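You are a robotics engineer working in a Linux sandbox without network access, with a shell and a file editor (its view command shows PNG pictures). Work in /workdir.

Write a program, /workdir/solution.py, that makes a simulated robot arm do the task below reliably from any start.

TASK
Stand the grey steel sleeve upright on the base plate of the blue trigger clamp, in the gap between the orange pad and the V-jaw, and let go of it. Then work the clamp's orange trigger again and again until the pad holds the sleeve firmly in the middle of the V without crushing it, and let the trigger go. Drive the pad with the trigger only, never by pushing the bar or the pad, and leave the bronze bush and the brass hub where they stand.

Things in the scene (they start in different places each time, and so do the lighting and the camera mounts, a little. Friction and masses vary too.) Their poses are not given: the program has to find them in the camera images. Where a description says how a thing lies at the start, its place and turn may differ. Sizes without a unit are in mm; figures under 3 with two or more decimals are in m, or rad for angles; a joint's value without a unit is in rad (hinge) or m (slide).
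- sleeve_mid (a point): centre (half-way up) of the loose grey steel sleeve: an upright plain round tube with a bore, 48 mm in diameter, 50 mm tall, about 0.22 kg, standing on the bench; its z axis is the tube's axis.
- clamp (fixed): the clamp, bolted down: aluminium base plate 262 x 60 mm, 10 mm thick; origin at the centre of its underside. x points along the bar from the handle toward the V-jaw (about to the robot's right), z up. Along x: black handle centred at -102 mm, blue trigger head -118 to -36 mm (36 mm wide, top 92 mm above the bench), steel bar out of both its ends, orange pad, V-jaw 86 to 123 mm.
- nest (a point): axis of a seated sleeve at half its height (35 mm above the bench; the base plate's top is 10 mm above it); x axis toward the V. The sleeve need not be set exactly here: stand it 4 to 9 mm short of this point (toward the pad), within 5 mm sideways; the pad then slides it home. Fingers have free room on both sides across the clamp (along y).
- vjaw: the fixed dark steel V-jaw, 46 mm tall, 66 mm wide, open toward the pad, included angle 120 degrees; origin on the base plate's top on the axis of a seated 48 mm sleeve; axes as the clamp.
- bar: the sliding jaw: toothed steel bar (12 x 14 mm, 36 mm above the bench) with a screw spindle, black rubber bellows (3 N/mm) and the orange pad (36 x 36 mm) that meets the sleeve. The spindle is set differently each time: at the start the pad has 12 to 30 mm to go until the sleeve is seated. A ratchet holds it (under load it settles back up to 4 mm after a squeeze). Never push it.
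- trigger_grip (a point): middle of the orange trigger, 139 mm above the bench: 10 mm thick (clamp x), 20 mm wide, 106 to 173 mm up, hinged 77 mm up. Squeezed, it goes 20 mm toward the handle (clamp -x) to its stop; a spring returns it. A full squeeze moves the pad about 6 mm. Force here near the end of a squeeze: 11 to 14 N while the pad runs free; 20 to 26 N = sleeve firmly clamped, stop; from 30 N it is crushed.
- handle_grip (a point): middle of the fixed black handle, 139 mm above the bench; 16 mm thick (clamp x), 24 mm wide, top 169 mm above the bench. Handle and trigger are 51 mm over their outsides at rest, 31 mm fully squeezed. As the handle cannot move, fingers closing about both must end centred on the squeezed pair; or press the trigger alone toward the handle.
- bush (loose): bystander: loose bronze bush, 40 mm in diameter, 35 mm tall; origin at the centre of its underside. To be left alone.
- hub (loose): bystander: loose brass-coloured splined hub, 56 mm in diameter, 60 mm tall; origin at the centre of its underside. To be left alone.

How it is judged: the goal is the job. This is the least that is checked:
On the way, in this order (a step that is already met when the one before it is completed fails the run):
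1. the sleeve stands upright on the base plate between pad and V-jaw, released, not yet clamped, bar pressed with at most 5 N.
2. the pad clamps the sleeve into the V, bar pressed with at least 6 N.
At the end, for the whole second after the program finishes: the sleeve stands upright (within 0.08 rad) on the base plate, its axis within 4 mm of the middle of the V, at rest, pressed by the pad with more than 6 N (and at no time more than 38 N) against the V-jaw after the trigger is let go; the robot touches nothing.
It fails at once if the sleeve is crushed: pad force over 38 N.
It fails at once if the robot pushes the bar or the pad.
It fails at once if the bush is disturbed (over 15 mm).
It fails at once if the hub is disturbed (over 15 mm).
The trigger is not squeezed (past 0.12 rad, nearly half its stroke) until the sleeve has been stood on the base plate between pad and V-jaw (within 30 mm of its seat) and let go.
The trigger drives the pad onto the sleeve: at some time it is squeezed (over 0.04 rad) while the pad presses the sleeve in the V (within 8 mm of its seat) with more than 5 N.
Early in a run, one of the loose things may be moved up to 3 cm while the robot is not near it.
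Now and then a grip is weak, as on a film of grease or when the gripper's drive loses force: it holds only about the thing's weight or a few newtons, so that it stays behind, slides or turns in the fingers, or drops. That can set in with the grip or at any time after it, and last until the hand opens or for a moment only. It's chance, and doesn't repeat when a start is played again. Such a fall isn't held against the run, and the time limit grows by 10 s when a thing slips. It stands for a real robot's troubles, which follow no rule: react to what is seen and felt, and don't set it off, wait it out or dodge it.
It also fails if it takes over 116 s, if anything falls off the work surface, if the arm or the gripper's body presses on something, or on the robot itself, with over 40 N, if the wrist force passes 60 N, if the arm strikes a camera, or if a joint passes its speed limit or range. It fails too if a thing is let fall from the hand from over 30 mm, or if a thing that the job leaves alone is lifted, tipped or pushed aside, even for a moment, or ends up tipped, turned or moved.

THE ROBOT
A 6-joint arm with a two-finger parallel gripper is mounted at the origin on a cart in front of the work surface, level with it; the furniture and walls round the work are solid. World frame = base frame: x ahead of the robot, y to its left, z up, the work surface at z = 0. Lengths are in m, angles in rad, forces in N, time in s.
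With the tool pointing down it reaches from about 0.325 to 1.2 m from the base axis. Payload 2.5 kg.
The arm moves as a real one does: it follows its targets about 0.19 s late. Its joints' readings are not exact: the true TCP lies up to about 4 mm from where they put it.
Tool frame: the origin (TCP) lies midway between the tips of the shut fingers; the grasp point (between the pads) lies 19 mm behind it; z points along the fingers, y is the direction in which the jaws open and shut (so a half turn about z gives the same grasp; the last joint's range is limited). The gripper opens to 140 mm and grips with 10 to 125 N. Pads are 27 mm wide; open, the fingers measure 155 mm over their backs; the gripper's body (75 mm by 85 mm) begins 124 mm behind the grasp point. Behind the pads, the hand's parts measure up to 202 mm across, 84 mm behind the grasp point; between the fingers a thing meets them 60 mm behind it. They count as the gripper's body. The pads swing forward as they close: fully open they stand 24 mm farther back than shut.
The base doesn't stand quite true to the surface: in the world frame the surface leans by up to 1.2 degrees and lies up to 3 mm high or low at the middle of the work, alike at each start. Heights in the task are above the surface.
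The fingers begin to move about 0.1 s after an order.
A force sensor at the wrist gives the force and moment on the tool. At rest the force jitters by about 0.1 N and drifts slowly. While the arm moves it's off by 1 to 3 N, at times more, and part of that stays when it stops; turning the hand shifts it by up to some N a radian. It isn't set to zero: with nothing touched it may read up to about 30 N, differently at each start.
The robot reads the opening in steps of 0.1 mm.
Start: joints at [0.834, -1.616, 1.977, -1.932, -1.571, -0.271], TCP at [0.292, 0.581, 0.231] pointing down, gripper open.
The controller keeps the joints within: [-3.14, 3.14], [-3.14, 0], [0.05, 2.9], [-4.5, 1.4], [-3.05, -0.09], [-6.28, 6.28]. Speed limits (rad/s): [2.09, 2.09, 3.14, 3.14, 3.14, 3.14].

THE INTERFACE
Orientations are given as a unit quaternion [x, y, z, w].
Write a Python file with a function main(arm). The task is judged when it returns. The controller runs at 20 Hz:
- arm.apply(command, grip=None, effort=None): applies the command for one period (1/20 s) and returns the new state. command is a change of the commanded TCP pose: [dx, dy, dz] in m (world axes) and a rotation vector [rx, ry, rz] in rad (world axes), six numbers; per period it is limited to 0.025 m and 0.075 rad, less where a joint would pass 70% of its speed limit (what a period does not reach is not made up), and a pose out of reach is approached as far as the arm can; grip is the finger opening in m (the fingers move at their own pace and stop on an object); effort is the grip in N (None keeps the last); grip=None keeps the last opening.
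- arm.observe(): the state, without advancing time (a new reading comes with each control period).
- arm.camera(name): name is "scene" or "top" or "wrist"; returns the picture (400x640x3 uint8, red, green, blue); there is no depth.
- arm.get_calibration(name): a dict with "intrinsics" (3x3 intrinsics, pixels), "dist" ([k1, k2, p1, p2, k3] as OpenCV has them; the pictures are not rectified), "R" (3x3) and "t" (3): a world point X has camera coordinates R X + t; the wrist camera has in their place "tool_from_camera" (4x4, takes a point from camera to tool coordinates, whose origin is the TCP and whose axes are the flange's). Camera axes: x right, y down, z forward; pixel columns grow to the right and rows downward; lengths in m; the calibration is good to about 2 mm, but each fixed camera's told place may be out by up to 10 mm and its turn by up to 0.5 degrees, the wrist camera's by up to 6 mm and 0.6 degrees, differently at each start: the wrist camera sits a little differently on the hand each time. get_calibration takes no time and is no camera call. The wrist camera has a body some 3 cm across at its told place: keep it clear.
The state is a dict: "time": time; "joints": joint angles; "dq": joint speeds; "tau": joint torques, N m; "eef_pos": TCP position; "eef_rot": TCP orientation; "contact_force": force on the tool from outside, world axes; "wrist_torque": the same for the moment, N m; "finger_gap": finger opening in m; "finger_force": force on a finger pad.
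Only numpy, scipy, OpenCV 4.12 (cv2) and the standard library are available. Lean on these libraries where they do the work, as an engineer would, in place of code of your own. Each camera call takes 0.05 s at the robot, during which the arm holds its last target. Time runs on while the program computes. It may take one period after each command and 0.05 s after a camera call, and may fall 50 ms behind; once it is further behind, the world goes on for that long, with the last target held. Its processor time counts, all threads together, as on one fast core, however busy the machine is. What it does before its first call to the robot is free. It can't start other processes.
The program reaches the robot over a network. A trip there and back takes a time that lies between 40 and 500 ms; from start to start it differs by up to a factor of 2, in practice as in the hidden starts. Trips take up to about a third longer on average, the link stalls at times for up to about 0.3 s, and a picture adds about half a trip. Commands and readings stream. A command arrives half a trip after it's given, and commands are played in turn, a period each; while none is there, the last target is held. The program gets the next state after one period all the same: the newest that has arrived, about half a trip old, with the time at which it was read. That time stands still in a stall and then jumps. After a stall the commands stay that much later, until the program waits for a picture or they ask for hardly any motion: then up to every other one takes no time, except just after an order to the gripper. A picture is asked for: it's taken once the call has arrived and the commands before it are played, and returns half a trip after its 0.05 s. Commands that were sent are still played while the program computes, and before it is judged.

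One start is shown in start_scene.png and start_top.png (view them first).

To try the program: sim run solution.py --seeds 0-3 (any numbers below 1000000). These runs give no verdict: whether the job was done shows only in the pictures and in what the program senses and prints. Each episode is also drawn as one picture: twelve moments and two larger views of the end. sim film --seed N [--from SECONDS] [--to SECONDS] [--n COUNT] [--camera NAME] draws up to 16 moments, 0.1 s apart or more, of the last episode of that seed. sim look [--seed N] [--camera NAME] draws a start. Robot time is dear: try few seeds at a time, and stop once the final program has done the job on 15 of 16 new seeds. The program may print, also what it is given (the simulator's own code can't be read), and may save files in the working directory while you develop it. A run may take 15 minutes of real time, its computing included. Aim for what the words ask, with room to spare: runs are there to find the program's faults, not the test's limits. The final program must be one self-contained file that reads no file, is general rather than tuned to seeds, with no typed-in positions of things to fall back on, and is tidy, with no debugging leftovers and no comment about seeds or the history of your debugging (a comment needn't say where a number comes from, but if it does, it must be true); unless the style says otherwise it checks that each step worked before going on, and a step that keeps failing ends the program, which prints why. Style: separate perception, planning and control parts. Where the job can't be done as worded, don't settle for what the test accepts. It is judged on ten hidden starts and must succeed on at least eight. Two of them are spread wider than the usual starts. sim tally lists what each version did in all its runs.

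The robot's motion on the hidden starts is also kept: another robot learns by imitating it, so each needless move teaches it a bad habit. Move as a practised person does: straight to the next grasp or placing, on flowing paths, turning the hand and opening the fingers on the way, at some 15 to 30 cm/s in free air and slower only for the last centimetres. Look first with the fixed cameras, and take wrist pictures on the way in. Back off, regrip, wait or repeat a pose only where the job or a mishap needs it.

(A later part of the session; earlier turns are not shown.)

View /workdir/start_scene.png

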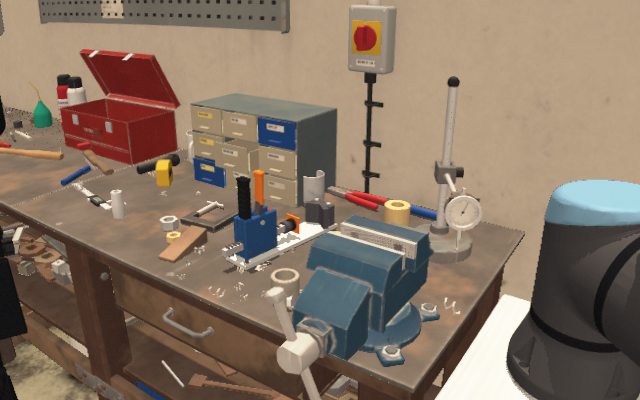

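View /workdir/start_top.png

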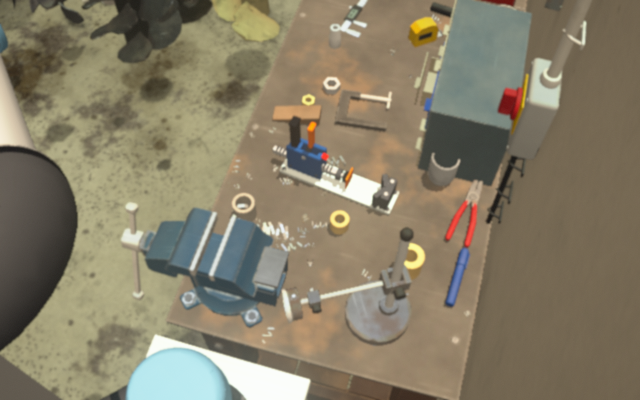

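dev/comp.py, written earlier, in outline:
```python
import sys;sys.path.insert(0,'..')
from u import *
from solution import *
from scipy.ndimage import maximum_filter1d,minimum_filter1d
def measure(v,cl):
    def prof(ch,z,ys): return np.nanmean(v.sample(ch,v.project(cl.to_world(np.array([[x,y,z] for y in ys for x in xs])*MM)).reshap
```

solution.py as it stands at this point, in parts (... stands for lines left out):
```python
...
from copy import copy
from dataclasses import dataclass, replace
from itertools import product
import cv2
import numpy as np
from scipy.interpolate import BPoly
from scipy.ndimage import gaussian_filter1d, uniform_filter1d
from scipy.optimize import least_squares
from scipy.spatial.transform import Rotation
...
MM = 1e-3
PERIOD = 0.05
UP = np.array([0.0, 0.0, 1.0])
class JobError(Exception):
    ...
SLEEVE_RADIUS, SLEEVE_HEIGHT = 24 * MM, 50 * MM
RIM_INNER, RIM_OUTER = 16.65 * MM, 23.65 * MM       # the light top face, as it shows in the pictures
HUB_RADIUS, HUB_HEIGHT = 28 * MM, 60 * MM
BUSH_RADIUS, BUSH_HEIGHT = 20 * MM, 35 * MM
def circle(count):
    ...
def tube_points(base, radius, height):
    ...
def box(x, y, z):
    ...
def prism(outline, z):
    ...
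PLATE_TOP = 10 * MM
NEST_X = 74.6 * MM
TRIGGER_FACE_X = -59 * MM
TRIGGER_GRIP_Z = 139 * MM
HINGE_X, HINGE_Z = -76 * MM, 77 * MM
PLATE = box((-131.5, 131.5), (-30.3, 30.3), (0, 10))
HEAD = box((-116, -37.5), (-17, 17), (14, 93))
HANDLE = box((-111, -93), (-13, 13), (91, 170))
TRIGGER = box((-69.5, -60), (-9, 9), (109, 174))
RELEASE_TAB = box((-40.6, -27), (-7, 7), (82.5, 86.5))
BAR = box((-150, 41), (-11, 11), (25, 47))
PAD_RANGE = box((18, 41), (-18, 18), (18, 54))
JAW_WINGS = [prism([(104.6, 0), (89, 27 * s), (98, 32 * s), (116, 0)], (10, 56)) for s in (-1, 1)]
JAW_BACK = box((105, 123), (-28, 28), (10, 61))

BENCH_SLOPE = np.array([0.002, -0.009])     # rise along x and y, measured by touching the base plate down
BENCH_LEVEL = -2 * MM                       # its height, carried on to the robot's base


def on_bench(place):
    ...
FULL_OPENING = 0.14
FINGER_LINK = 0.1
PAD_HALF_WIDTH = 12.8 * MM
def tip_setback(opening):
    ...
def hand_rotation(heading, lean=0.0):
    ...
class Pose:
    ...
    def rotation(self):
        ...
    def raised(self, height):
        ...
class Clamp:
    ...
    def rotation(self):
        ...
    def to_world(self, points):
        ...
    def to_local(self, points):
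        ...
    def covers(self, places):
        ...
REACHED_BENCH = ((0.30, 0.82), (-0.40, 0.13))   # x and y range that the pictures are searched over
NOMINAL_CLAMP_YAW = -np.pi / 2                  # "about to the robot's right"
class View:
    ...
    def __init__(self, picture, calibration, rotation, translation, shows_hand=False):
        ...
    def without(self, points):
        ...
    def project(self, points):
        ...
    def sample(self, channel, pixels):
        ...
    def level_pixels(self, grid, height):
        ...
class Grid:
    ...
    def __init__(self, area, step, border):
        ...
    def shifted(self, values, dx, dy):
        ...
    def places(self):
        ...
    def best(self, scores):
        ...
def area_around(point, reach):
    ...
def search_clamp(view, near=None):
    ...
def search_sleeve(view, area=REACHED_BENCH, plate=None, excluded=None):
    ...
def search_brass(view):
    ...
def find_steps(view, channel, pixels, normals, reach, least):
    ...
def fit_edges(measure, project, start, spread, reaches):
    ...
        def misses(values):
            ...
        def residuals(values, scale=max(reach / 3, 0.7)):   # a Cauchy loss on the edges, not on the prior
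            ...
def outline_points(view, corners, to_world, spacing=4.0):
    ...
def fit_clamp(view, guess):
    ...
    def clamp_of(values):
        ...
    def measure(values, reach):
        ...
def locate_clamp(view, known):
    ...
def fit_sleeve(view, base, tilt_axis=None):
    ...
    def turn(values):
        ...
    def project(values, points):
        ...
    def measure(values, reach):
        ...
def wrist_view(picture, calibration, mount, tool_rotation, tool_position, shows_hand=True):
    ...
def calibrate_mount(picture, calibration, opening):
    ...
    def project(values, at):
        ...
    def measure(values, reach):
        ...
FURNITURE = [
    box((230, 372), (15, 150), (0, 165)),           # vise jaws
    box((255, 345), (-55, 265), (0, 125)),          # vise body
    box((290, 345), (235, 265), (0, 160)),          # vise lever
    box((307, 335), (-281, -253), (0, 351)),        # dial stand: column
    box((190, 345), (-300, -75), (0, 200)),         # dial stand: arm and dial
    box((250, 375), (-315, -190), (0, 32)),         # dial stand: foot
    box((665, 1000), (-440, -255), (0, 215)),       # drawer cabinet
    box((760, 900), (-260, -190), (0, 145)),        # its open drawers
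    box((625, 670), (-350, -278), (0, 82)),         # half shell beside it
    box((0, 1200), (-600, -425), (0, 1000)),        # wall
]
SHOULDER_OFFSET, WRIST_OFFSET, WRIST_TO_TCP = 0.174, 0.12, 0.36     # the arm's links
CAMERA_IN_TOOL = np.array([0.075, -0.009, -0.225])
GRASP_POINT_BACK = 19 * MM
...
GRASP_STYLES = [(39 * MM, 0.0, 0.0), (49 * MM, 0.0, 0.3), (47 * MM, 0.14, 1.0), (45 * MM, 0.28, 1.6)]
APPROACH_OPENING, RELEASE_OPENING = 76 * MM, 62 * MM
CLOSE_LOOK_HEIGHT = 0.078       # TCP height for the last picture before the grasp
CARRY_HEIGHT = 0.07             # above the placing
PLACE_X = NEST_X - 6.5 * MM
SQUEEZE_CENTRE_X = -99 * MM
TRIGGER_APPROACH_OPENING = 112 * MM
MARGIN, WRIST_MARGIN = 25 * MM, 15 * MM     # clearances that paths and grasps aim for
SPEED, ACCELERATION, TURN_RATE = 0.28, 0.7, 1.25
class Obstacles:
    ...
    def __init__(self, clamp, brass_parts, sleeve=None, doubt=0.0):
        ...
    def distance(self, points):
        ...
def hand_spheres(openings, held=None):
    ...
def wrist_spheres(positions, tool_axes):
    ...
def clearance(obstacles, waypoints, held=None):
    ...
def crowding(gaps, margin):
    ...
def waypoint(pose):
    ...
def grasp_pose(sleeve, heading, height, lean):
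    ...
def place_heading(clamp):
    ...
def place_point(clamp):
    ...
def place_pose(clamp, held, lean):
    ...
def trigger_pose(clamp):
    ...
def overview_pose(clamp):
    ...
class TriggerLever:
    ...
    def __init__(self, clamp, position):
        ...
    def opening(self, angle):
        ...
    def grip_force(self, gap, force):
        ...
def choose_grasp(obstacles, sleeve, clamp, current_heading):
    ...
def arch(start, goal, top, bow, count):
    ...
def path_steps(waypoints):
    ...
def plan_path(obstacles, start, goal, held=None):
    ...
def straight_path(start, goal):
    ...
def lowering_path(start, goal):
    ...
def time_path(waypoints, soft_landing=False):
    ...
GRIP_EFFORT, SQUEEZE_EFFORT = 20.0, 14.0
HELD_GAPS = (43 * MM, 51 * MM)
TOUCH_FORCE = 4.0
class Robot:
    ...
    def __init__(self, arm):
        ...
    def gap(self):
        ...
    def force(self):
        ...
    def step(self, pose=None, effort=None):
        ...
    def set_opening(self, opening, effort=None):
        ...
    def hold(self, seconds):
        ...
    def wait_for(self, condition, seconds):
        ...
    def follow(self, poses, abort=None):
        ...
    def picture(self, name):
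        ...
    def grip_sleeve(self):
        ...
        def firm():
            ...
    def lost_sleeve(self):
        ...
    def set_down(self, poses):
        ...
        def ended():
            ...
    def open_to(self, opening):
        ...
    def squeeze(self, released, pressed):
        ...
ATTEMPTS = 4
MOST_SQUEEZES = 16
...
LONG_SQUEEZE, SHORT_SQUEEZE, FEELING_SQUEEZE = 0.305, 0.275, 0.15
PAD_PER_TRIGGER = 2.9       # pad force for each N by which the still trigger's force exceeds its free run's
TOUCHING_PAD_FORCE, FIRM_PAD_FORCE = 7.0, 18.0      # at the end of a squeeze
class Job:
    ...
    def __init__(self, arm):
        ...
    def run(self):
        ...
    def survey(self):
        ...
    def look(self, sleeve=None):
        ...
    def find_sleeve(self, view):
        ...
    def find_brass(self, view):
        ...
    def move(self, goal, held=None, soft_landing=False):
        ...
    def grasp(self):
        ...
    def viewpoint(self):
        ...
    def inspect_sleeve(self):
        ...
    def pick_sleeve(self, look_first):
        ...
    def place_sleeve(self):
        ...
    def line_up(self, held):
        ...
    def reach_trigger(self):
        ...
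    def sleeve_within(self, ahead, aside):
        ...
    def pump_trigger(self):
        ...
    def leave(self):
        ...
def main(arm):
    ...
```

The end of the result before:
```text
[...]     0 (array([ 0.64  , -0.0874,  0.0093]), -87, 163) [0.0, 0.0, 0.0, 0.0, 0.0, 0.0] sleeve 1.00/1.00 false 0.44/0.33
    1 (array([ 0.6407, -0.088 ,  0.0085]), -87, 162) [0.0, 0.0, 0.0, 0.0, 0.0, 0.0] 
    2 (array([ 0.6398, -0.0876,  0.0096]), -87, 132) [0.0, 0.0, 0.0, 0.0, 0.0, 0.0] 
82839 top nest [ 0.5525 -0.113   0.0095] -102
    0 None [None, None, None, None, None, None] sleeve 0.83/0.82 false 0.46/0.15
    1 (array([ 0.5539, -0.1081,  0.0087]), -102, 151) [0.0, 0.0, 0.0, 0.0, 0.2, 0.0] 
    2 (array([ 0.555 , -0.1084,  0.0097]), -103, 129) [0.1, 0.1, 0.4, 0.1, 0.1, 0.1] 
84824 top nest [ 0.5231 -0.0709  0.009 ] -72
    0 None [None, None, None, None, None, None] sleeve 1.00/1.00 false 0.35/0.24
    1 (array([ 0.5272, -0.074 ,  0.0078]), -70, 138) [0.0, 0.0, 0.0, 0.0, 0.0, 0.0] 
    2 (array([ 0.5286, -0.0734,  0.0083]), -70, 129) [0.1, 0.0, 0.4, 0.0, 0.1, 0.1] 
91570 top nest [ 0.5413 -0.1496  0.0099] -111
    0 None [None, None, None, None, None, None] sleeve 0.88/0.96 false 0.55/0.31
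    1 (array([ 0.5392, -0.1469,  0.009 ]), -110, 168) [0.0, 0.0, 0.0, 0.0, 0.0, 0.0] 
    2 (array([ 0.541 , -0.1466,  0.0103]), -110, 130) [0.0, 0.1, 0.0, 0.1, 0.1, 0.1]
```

```bash
cd /workdir/dev; cat > ov.py <<'E'
from comp import *
import solution as S
ims=[]
for a in sys.argv[1:]:
    f,k=a.split(':');k=int(k);d,cl0,V=views(f);v=V[k];im=d['pics'][k+2][1];s=d['pics'][k+2][2];w=v
    if s['finger_gap']<.05:
        R=Rotation.from_quat(s['eef_rot']);w=v.without(tube_points(s['eef_pos']-R.apply([0,0,.019])-.044*UP,.027,.055))
    cl=locate_clamp(w,cl0);E=[];fs=S.find_steps
    def spy(*a):
        r=fs(*a)
        if a[4]==2:E.append(r[0][r[1]])
        return r
    S.find_steps=spy;fit_clamp(w,cl);S.find_steps=fs;print(cl)
    z=5;o=cv2.resize(im[...,::-1],None,fx=z,fy=z,interpolation=cv2.INTER_CUBIC);q=lambda X:np.round(((v.project(X)+.5)*z-.5)*8).astype(np.int32)
    for P in (PLATE[1::2],TRIGGER,HEAD,RELEASE_TAB,*JAW_WINGS): cv2.polylines(o,[cv2.convexHull(q(cl.to_world(P)))],True,(0,255,0),1,16,3)
    for p in np.vstack(E):cv2.circle(o,tuple(((p+.5)*z).astype(int)),2,(255,0,255),-1)
    ims.append(o[:1300,270*z:400*z])
cv2.imwrite('m.png',np.hstack(ims))
E
python3 ov.py 65527:1 84824:1 42800:1
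```

View /workdir/dev/m.png

```text
Clamp(origin=array([ 0.5839, -0.1585, -0.0025]), yaw=np.float64(-2.1334802227626675), tilt=(np.float64(-0.004773291683691365), np.float64(0.009083143333923743)))
Clamp(origin=array([ 0.5015, -0.0041, -0.0031]), yaw=np.float64(-1.2180968879394334), tilt=(np.float64(-0.01225165617759954), np.float64(0.0023998952213312207)))
Clamp(origin=array([ 0.531 , -0.0767, -0.0023]), yaw=np.float64(-2.1646253224407803), tilt=(np.float64(-0.006970706993323277), np.float64(0.01312865100172016)))
```

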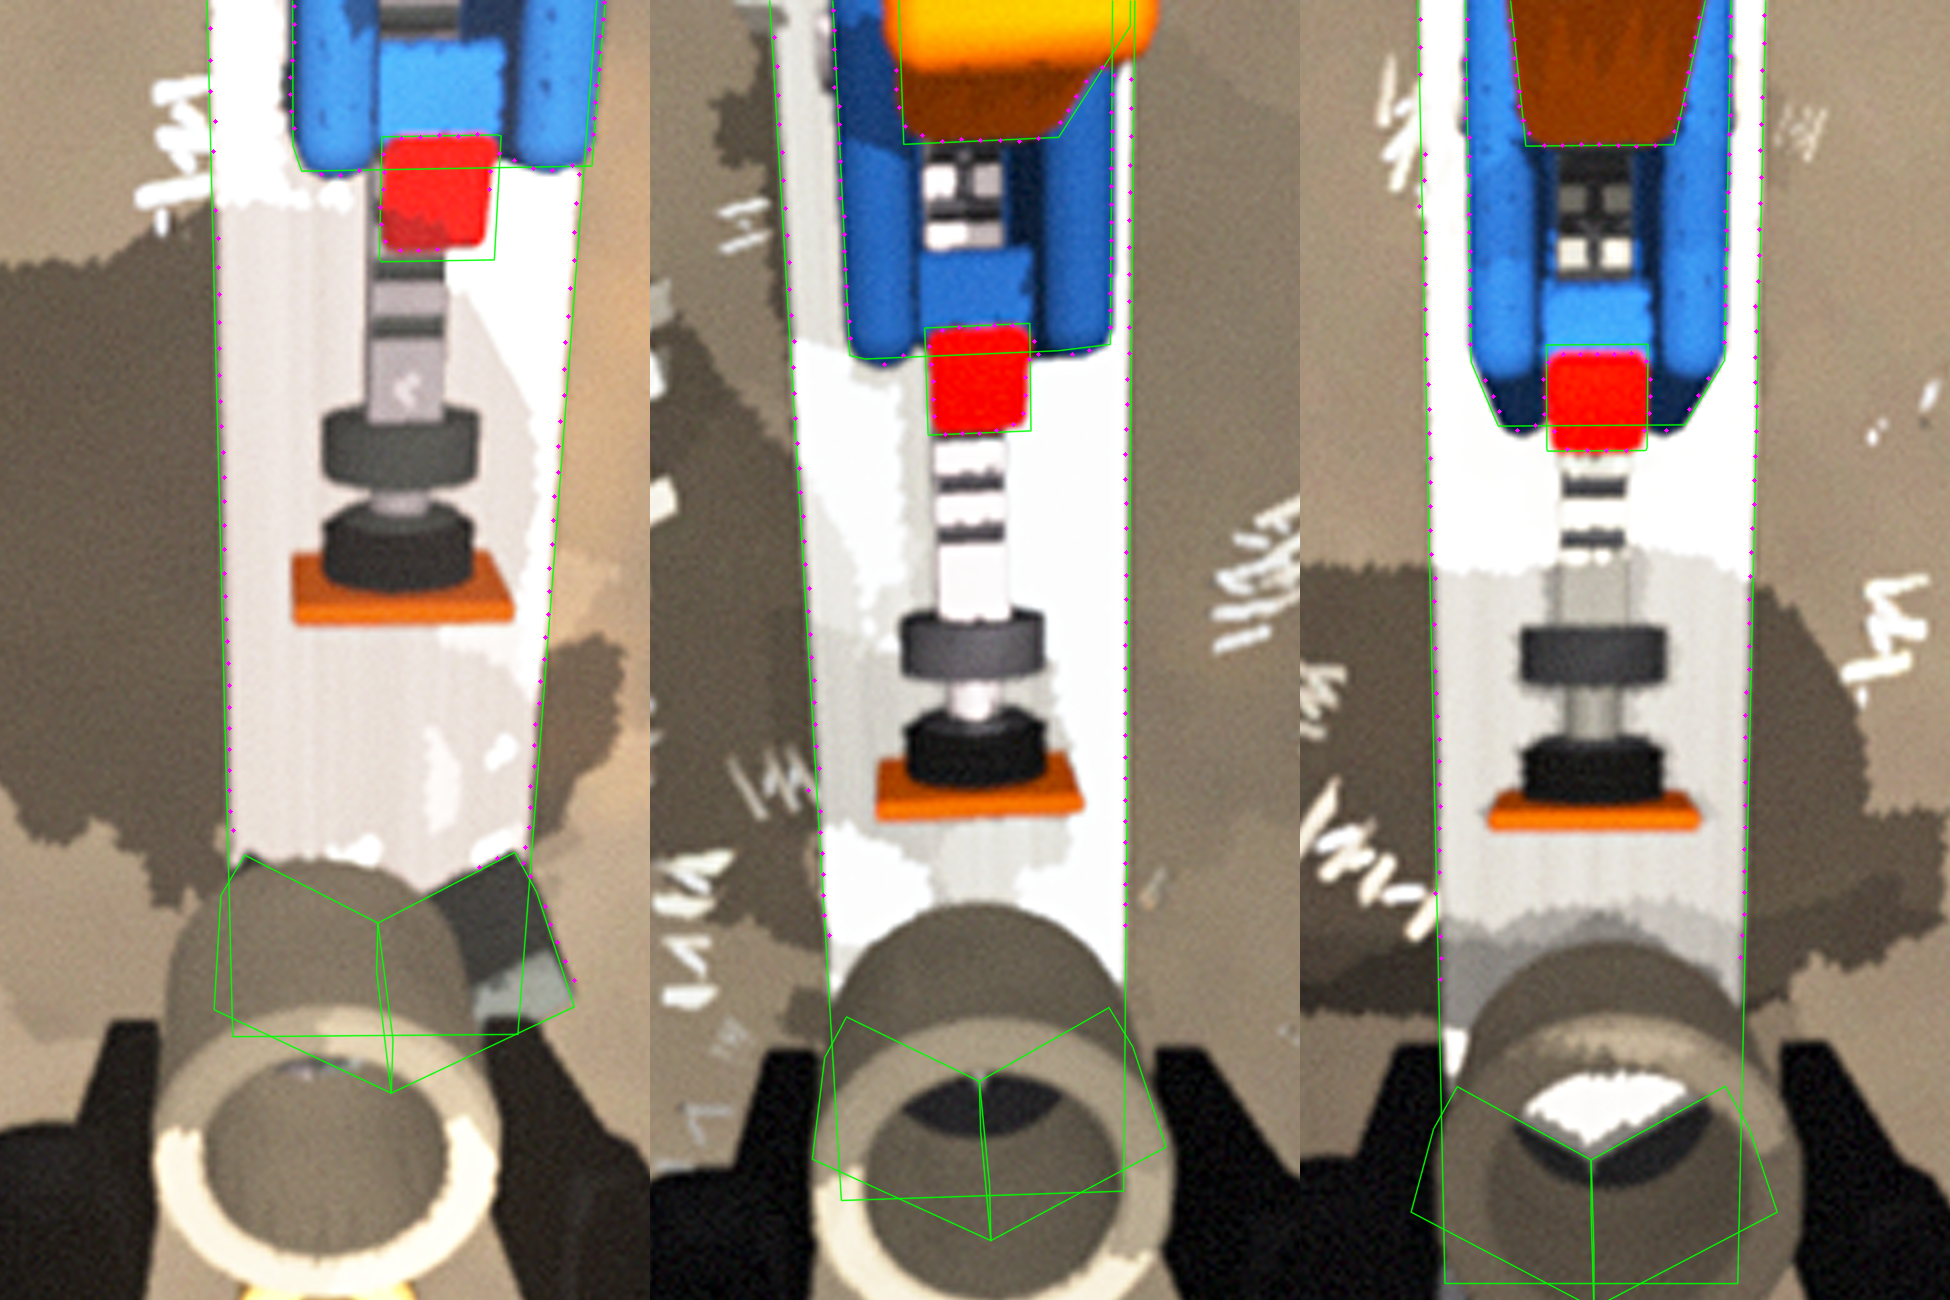

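```bash
cd /workdir/dev; sed -i 's/\[(104.6, 0), (89, 27 \* s), (98, 32 \* s), (116, 0)\]/[(103.2, 0), (87.6, 27 * s), (97, 32 * s), (115, 0)]/' ../solution.py; cat ../solution.py rec.py > run.py; cd ..; sim run dev/run.py --seeds 4-5;  sim run dev/run.py --seeds 22,36
```

```text
seed 4: ran (28.5 s, 0.38 s of it while the program computed)
  peaks (forces smoothed over 0.04 s; joint_speed as a share of its limit): {'wrist_N': 35.62, 'joint_speed': 0.38}
  printed:
    DBG look None
    DBG find [ 0.5762  0.0359 -0.0013] 0.73 0.79
    DBG look [ 0.5442 -0.2216  0.0083]
    DBG held [-3.0823 -1.2491 -4.5086] 0.91 0.28
    DBG touch [-0.1651  0.1319 -2.4088] -3.799999999999998
    DBG look None
    DBG find [ 0.5536 -0.213   0.0083] 0.95 0.9
    DBG sleeve [62.284   3.4001  9.9977]
    DBG free 44.0 4.39
    DBG free 43.9 4.15
    DBG squeeze 0.305 43.9 4.12 -0.4
    DBG squeeze 0.305 43.9 3.51 -2.2
    DBG squeeze 0.305 44.0 4.08 -0.5
    DBG squeeze 0.305 44.1 5.88 4.7
    DBG squeeze 0.305 44.1 9.96 16.5
    DBG squeeze 0.275 47.8 11.75 22.9
    DBG look None
    DBG find [ 0.5493 -0.218   0.0082] 0.79 0.89
    DBG sleeve [68.8166  2.4156  9.9617]
    Stopped: the pad presses, but the sleeve is not seen in the middle of the V
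    rec 65527
seed 5: ran (29.97 s, 0.44 s of it while the program computed)
  peaks (forces smoothed over 0.04 s; joint_speed as a share of its limit): {'wrist_N': 35.67, 'joint_speed': 0.42}
  printed:
    DBG look None
    DBG find [ 0.4874 -0.0508 -0.0005] 0.9 0.91
    DBG look [ 0.5724 -0.194   0.009 ]
    DBG held [-0.4508 -0.7134 -0.2103] 0.82 0.0
    DBG touch [-0.151   0.0792  0.7059] 0.0
    DBG look [ 0.5723 -0.1947  0.0107]
    DBG find [ 0.5767 -0.1881  0.0107] 1.0 0.96
    DBG sleeve [66.83    1.7389 10.0403]
    DBG free 47.7 4.25
    DBG free 47.7 4.29
    DBG squeeze 0.305 47.8 4.15 -0.3
    DBG squeeze 0.305 47.7 3.33 -2.7
    DBG squeeze 0.305 47.7 3.46 -2.3
    DBG squeeze 0.305 47.8 3.81 -1.3
    DBG squeeze 0.305 47.8 6.44 6.3
    DBG squeeze 0.305 47.9 9.95 16.5
    DBG squeeze 0.275 51.5 13.82 28.9
    DBG look [ 0.5723 -0.195   0.0107]
    DBG find [ 0.5722 -0.1945  0.0107] 0.93 1.0
    DBG sleeve [74.0945 -0.2305  9.9936]
    The sleeve is clamped.
    rec 73023
seed 4 drawn, picture: /workdir/pics/film_13_4.png
seed 5 drawn, picture: /workdir/pics/film_13_5.png
2 run
seed 22: ran (26.04 s, 0.44 s of it while the program computed)
  peaks (forces smoothed over 0.04 s; joint_speed as a share of its limit): {'wrist_N': 29.85, 'joint_speed': 0.42}
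  printed:
    DBG look None
    DBG find [ 0.5205  0.0258 -0.0012] 1.0 1.0
    DBG look [ 0.4894 -0.2553  0.0089]
    DBG held [-0.1087  2.3028  2.0173] 0.82 0.0
    DBG touch [-0.2262  0.2326  2.6599] 0.0
    DBG look [ 0.4914 -0.2556  0.0109]
    DBG find [ 0.4924 -0.2515  0.011 ] 0.99 0.93
    DBG sleeve [70.4185  0.8325 10.0551]
    DBG free 46.7 3.81
    DBG free 46.7 3.95
    DBG squeeze 0.305 46.7 3.85 -0.1
    DBG squeeze 0.305 46.7 3.91 0.1
    DBG squeeze 0.305 46.8 7.17 9.5
    DBG squeeze 0.275 50.3 11.26 22.5
    DBG look [ 0.4918 -0.256   0.011 ]
    DBG find [ 0.4913 -0.256   0.011 ] 0.89 0.92
    DBG sleeve [74.6907 -0.5595  9.9905]
    The sleeve is clamped.
    rec 68456
seed 36: stopped at 4.76 s: the arm or the gripper's body pressed on something with over 40 N (arm upper on bench_vice_c16) (4.76 s, 0.11 s of it while the program computed)
  peaks (forces smoothed over 0.04 s; joint_speed as a share of its limit): {'wrist_N': 1.79, 'joint_speed': 0.33}
  printed:
    rec 86599
seed 22 drawn, picture: /workdir/pics/film_15_22.png
seed 36 drawn, picture: /workdir/pics/film_15_36.png
2 run
```

```bash
cd /workdir/dev; python3 - <<'E'
from comp import *
import glob
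for f in glob.glob('../data/r_*'):
    L=pickle.load(open(f,'rb'))['log'];q=np.array([l[3]['joints'] for l in L]);i=q[:,0].argmin();print(f,q[i])
L=pickle.load(open('../data/r_86599.pkl','rb'))['log']
for l in L[-14:]:print(l[3]['time'],l[3]['joints'],l[3]['eef_pos'],l[3]['tau'][:2])
print('remaining',sum(l[0][:3] for l in L)+[.292,.581,.231])
d,cl,V=views('65527');P=d['pics'];W=d['cal']['wrist'];M=calibrate_mount(P[1][1],W,.14);print((M-W['tool_from_camera'])[:3,3])
for k in(2,3):print([calibrate_mount(P[k][1],W,P[k][2]['finger_gap'])[:3,3]-M[:3,3]] if k==2 else '')
for k in(4,5):print(calibrate_mount(P[k][1],W,P[k][2]['finger_gap'])[:3,3]-M[:3,3])
for k in (2,3):
    c,n=fit_clamp(V[k],search_clamp(V[k],cl)[0]);print(c.to_world([NEST_X,0,.01]),c,n,V[k].sample(V[k].orange,V[k].project(c.to_world(np.array([(-38, 0, 86), (-30, 0, 86), (-23, 0, 86)]) * MM))[None]))
cv2.imwrite('m.png',np.vstack([np.hstack([P[k][1][...,::-1] for k in(1,2,3)]),cv2.resize(P[4][1][100:350,160:640,::-1],None,fx=4,fy=4,interpolation=2)]))
E
```

View /workdir/dev/m.png

View /workdir/pics/film_15_36.png

```text
../data/r_68456.pkl [-0.7976 -1.6988  2.2898 -2.1612 -1.5708 -2.2637]
../data/r_73023.pkl [-0.6503 -1.704   2.2655 -2.1325 -1.5708 -1.9615]
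../data/r_81302.pkl [-0.3992 -1.4231  2.1895 -2.3369 -1.5708 -2.0302]
../data/r_84824.pkl [-0.6596 -1.4606  2.2339 -2.2976 -1.703  -1.2325]
../data/r_65527.pkl [-0.5242 -1.5759  2.2108 -2.1903 -1.8503 -1.5169]
../data/r_42800.pkl [-0.6094 -1.7469  2.3552 -2.1788 -1.5708 -1.5852]
../data/r_82839.pkl [-0.8345 -1.8709  1.9519 -1.6517 -1.5708 -3.6618]
../data/r_86599.pkl [-0.8365 -1.9241  2.4155 -2.1948 -1.5691 -3.1517]
../data/r_74451.pkl [-0.5813 -1.4702  2.2667 -2.3668 -1.5708 -0.9797]
../data/r_91570.pkl [-0.5748 -1.5773  2.3333 -2.3263 -1.5708 -1.8012]
3.975 [-0.5218 -2.0492  2.388  -2.0028 -1.6245 -2.6151] [ 0.432  -0.0699  0.1883] [0.5493 2.2182]
4.025 [-0.551  -2.0435  2.3906 -2.0155 -1.6209 -2.6636] [ 0.433 -0.083  0.186] [0.6223 1.8151]
4.0667 [-0.5749 -2.0381  2.3926 -2.0264 -1.6177 -2.7036] [ 0.4338 -0.0939  0.184 ] [0.6978 1.4928]
4.1083 [-0.5985 -2.0321  2.3944 -2.0377 -1.6143 -2.7432] [ 0.4345 -0.1047  0.182 ] [0.7931 1.1348]
4.1583 [-0.6264 -2.0241  2.3965 -2.0517 -1.6101 -2.7902] [ 0.4354 -0.1177  0.1793] [0.8848 0.547 ]
4.225 [-0.6628 -2.012   2.3991 -2.0713 -1.6042 -2.8519] [ 0.4362 -0.1351  0.1754] [ 0.9076 -0.4346]
4.2583 [-0.6806 -2.0054  2.4003 -2.0814 -1.601  -2.8823] [ 0.4366 -0.1437  0.1734] [ 0.9936 -0.7684]
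4.3083 [-0.7069 -1.9948  2.4021 -2.0971 -1.5962 -2.9273] [ 0.4371 -0.1566  0.17  ] [ 1.0599 -1.5392]
4.3417 [-0.7241 -1.9872  2.4033 -2.1079 -1.593  -2.9569] [ 0.4373 -0.1651  0.1677] [ 1.1053 -2.1031]
4.425 [-0.7661 -1.9667  2.4065 -2.1365 -1.5845 -3.0294] [ 0.4376 -0.1864  0.161 ] [ 1.1903 -3.4918]
4.4667 [-0.7864 -1.9555  2.4085 -2.1517 -1.5802 -3.0648] [ 0.4375 -0.1968  0.1572] [ 1.5049 -4.3062]
4.4833 [-0.7944 -1.9509  2.4093 -2.158  -1.5785 -3.0787] [ 0.4374 -0.201   0.1555] [ 1.6909 -4.802 ]
4.5333 [-0.8178 -1.9365  2.4124 -2.1776 -1.5733 -3.1194] [ 0.437  -0.2132  0.1502] [ 2.8628 -6.5877]
4.575 [-0.8365 -1.9241  2.4155 -2.1948 -1.5691 -3.1517] [ 0.4365 -0.2229  0.1453] [ 4.2429 -8.6416]
remaining [ 0.4265 -0.2696  0.079 ]
[-0.0032 -0.002   0.0004]
[array([ 0.0014,  0.0015, -0.0061])]

[ 0.0014  0.0016 -0.0054]
[ 0.0013  0.0016 -0.0056]
[ 0.5487 -0.2194  0.0098] Clamp(origin=array([ 0.5885, -0.1564, -0.0006]), yaw=np.float64(-2.1346262422889533), tilt=(np.float64(-0.005193991919777249), np.float64(0.002306908345660665))) 137 [[0.5601 0.1658 0.0069]]
[ 0.5485 -0.2193  0.0102] Clamp(origin=array([ 0.5883, -0.1563, -0.0001]), yaw=np.float64(-2.132661219573874), tilt=(np.float64(-0.0047010329955950595), np.float64(0.004823277466314542))) 125 [[0.5413 0.2553 0.0275]]
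```

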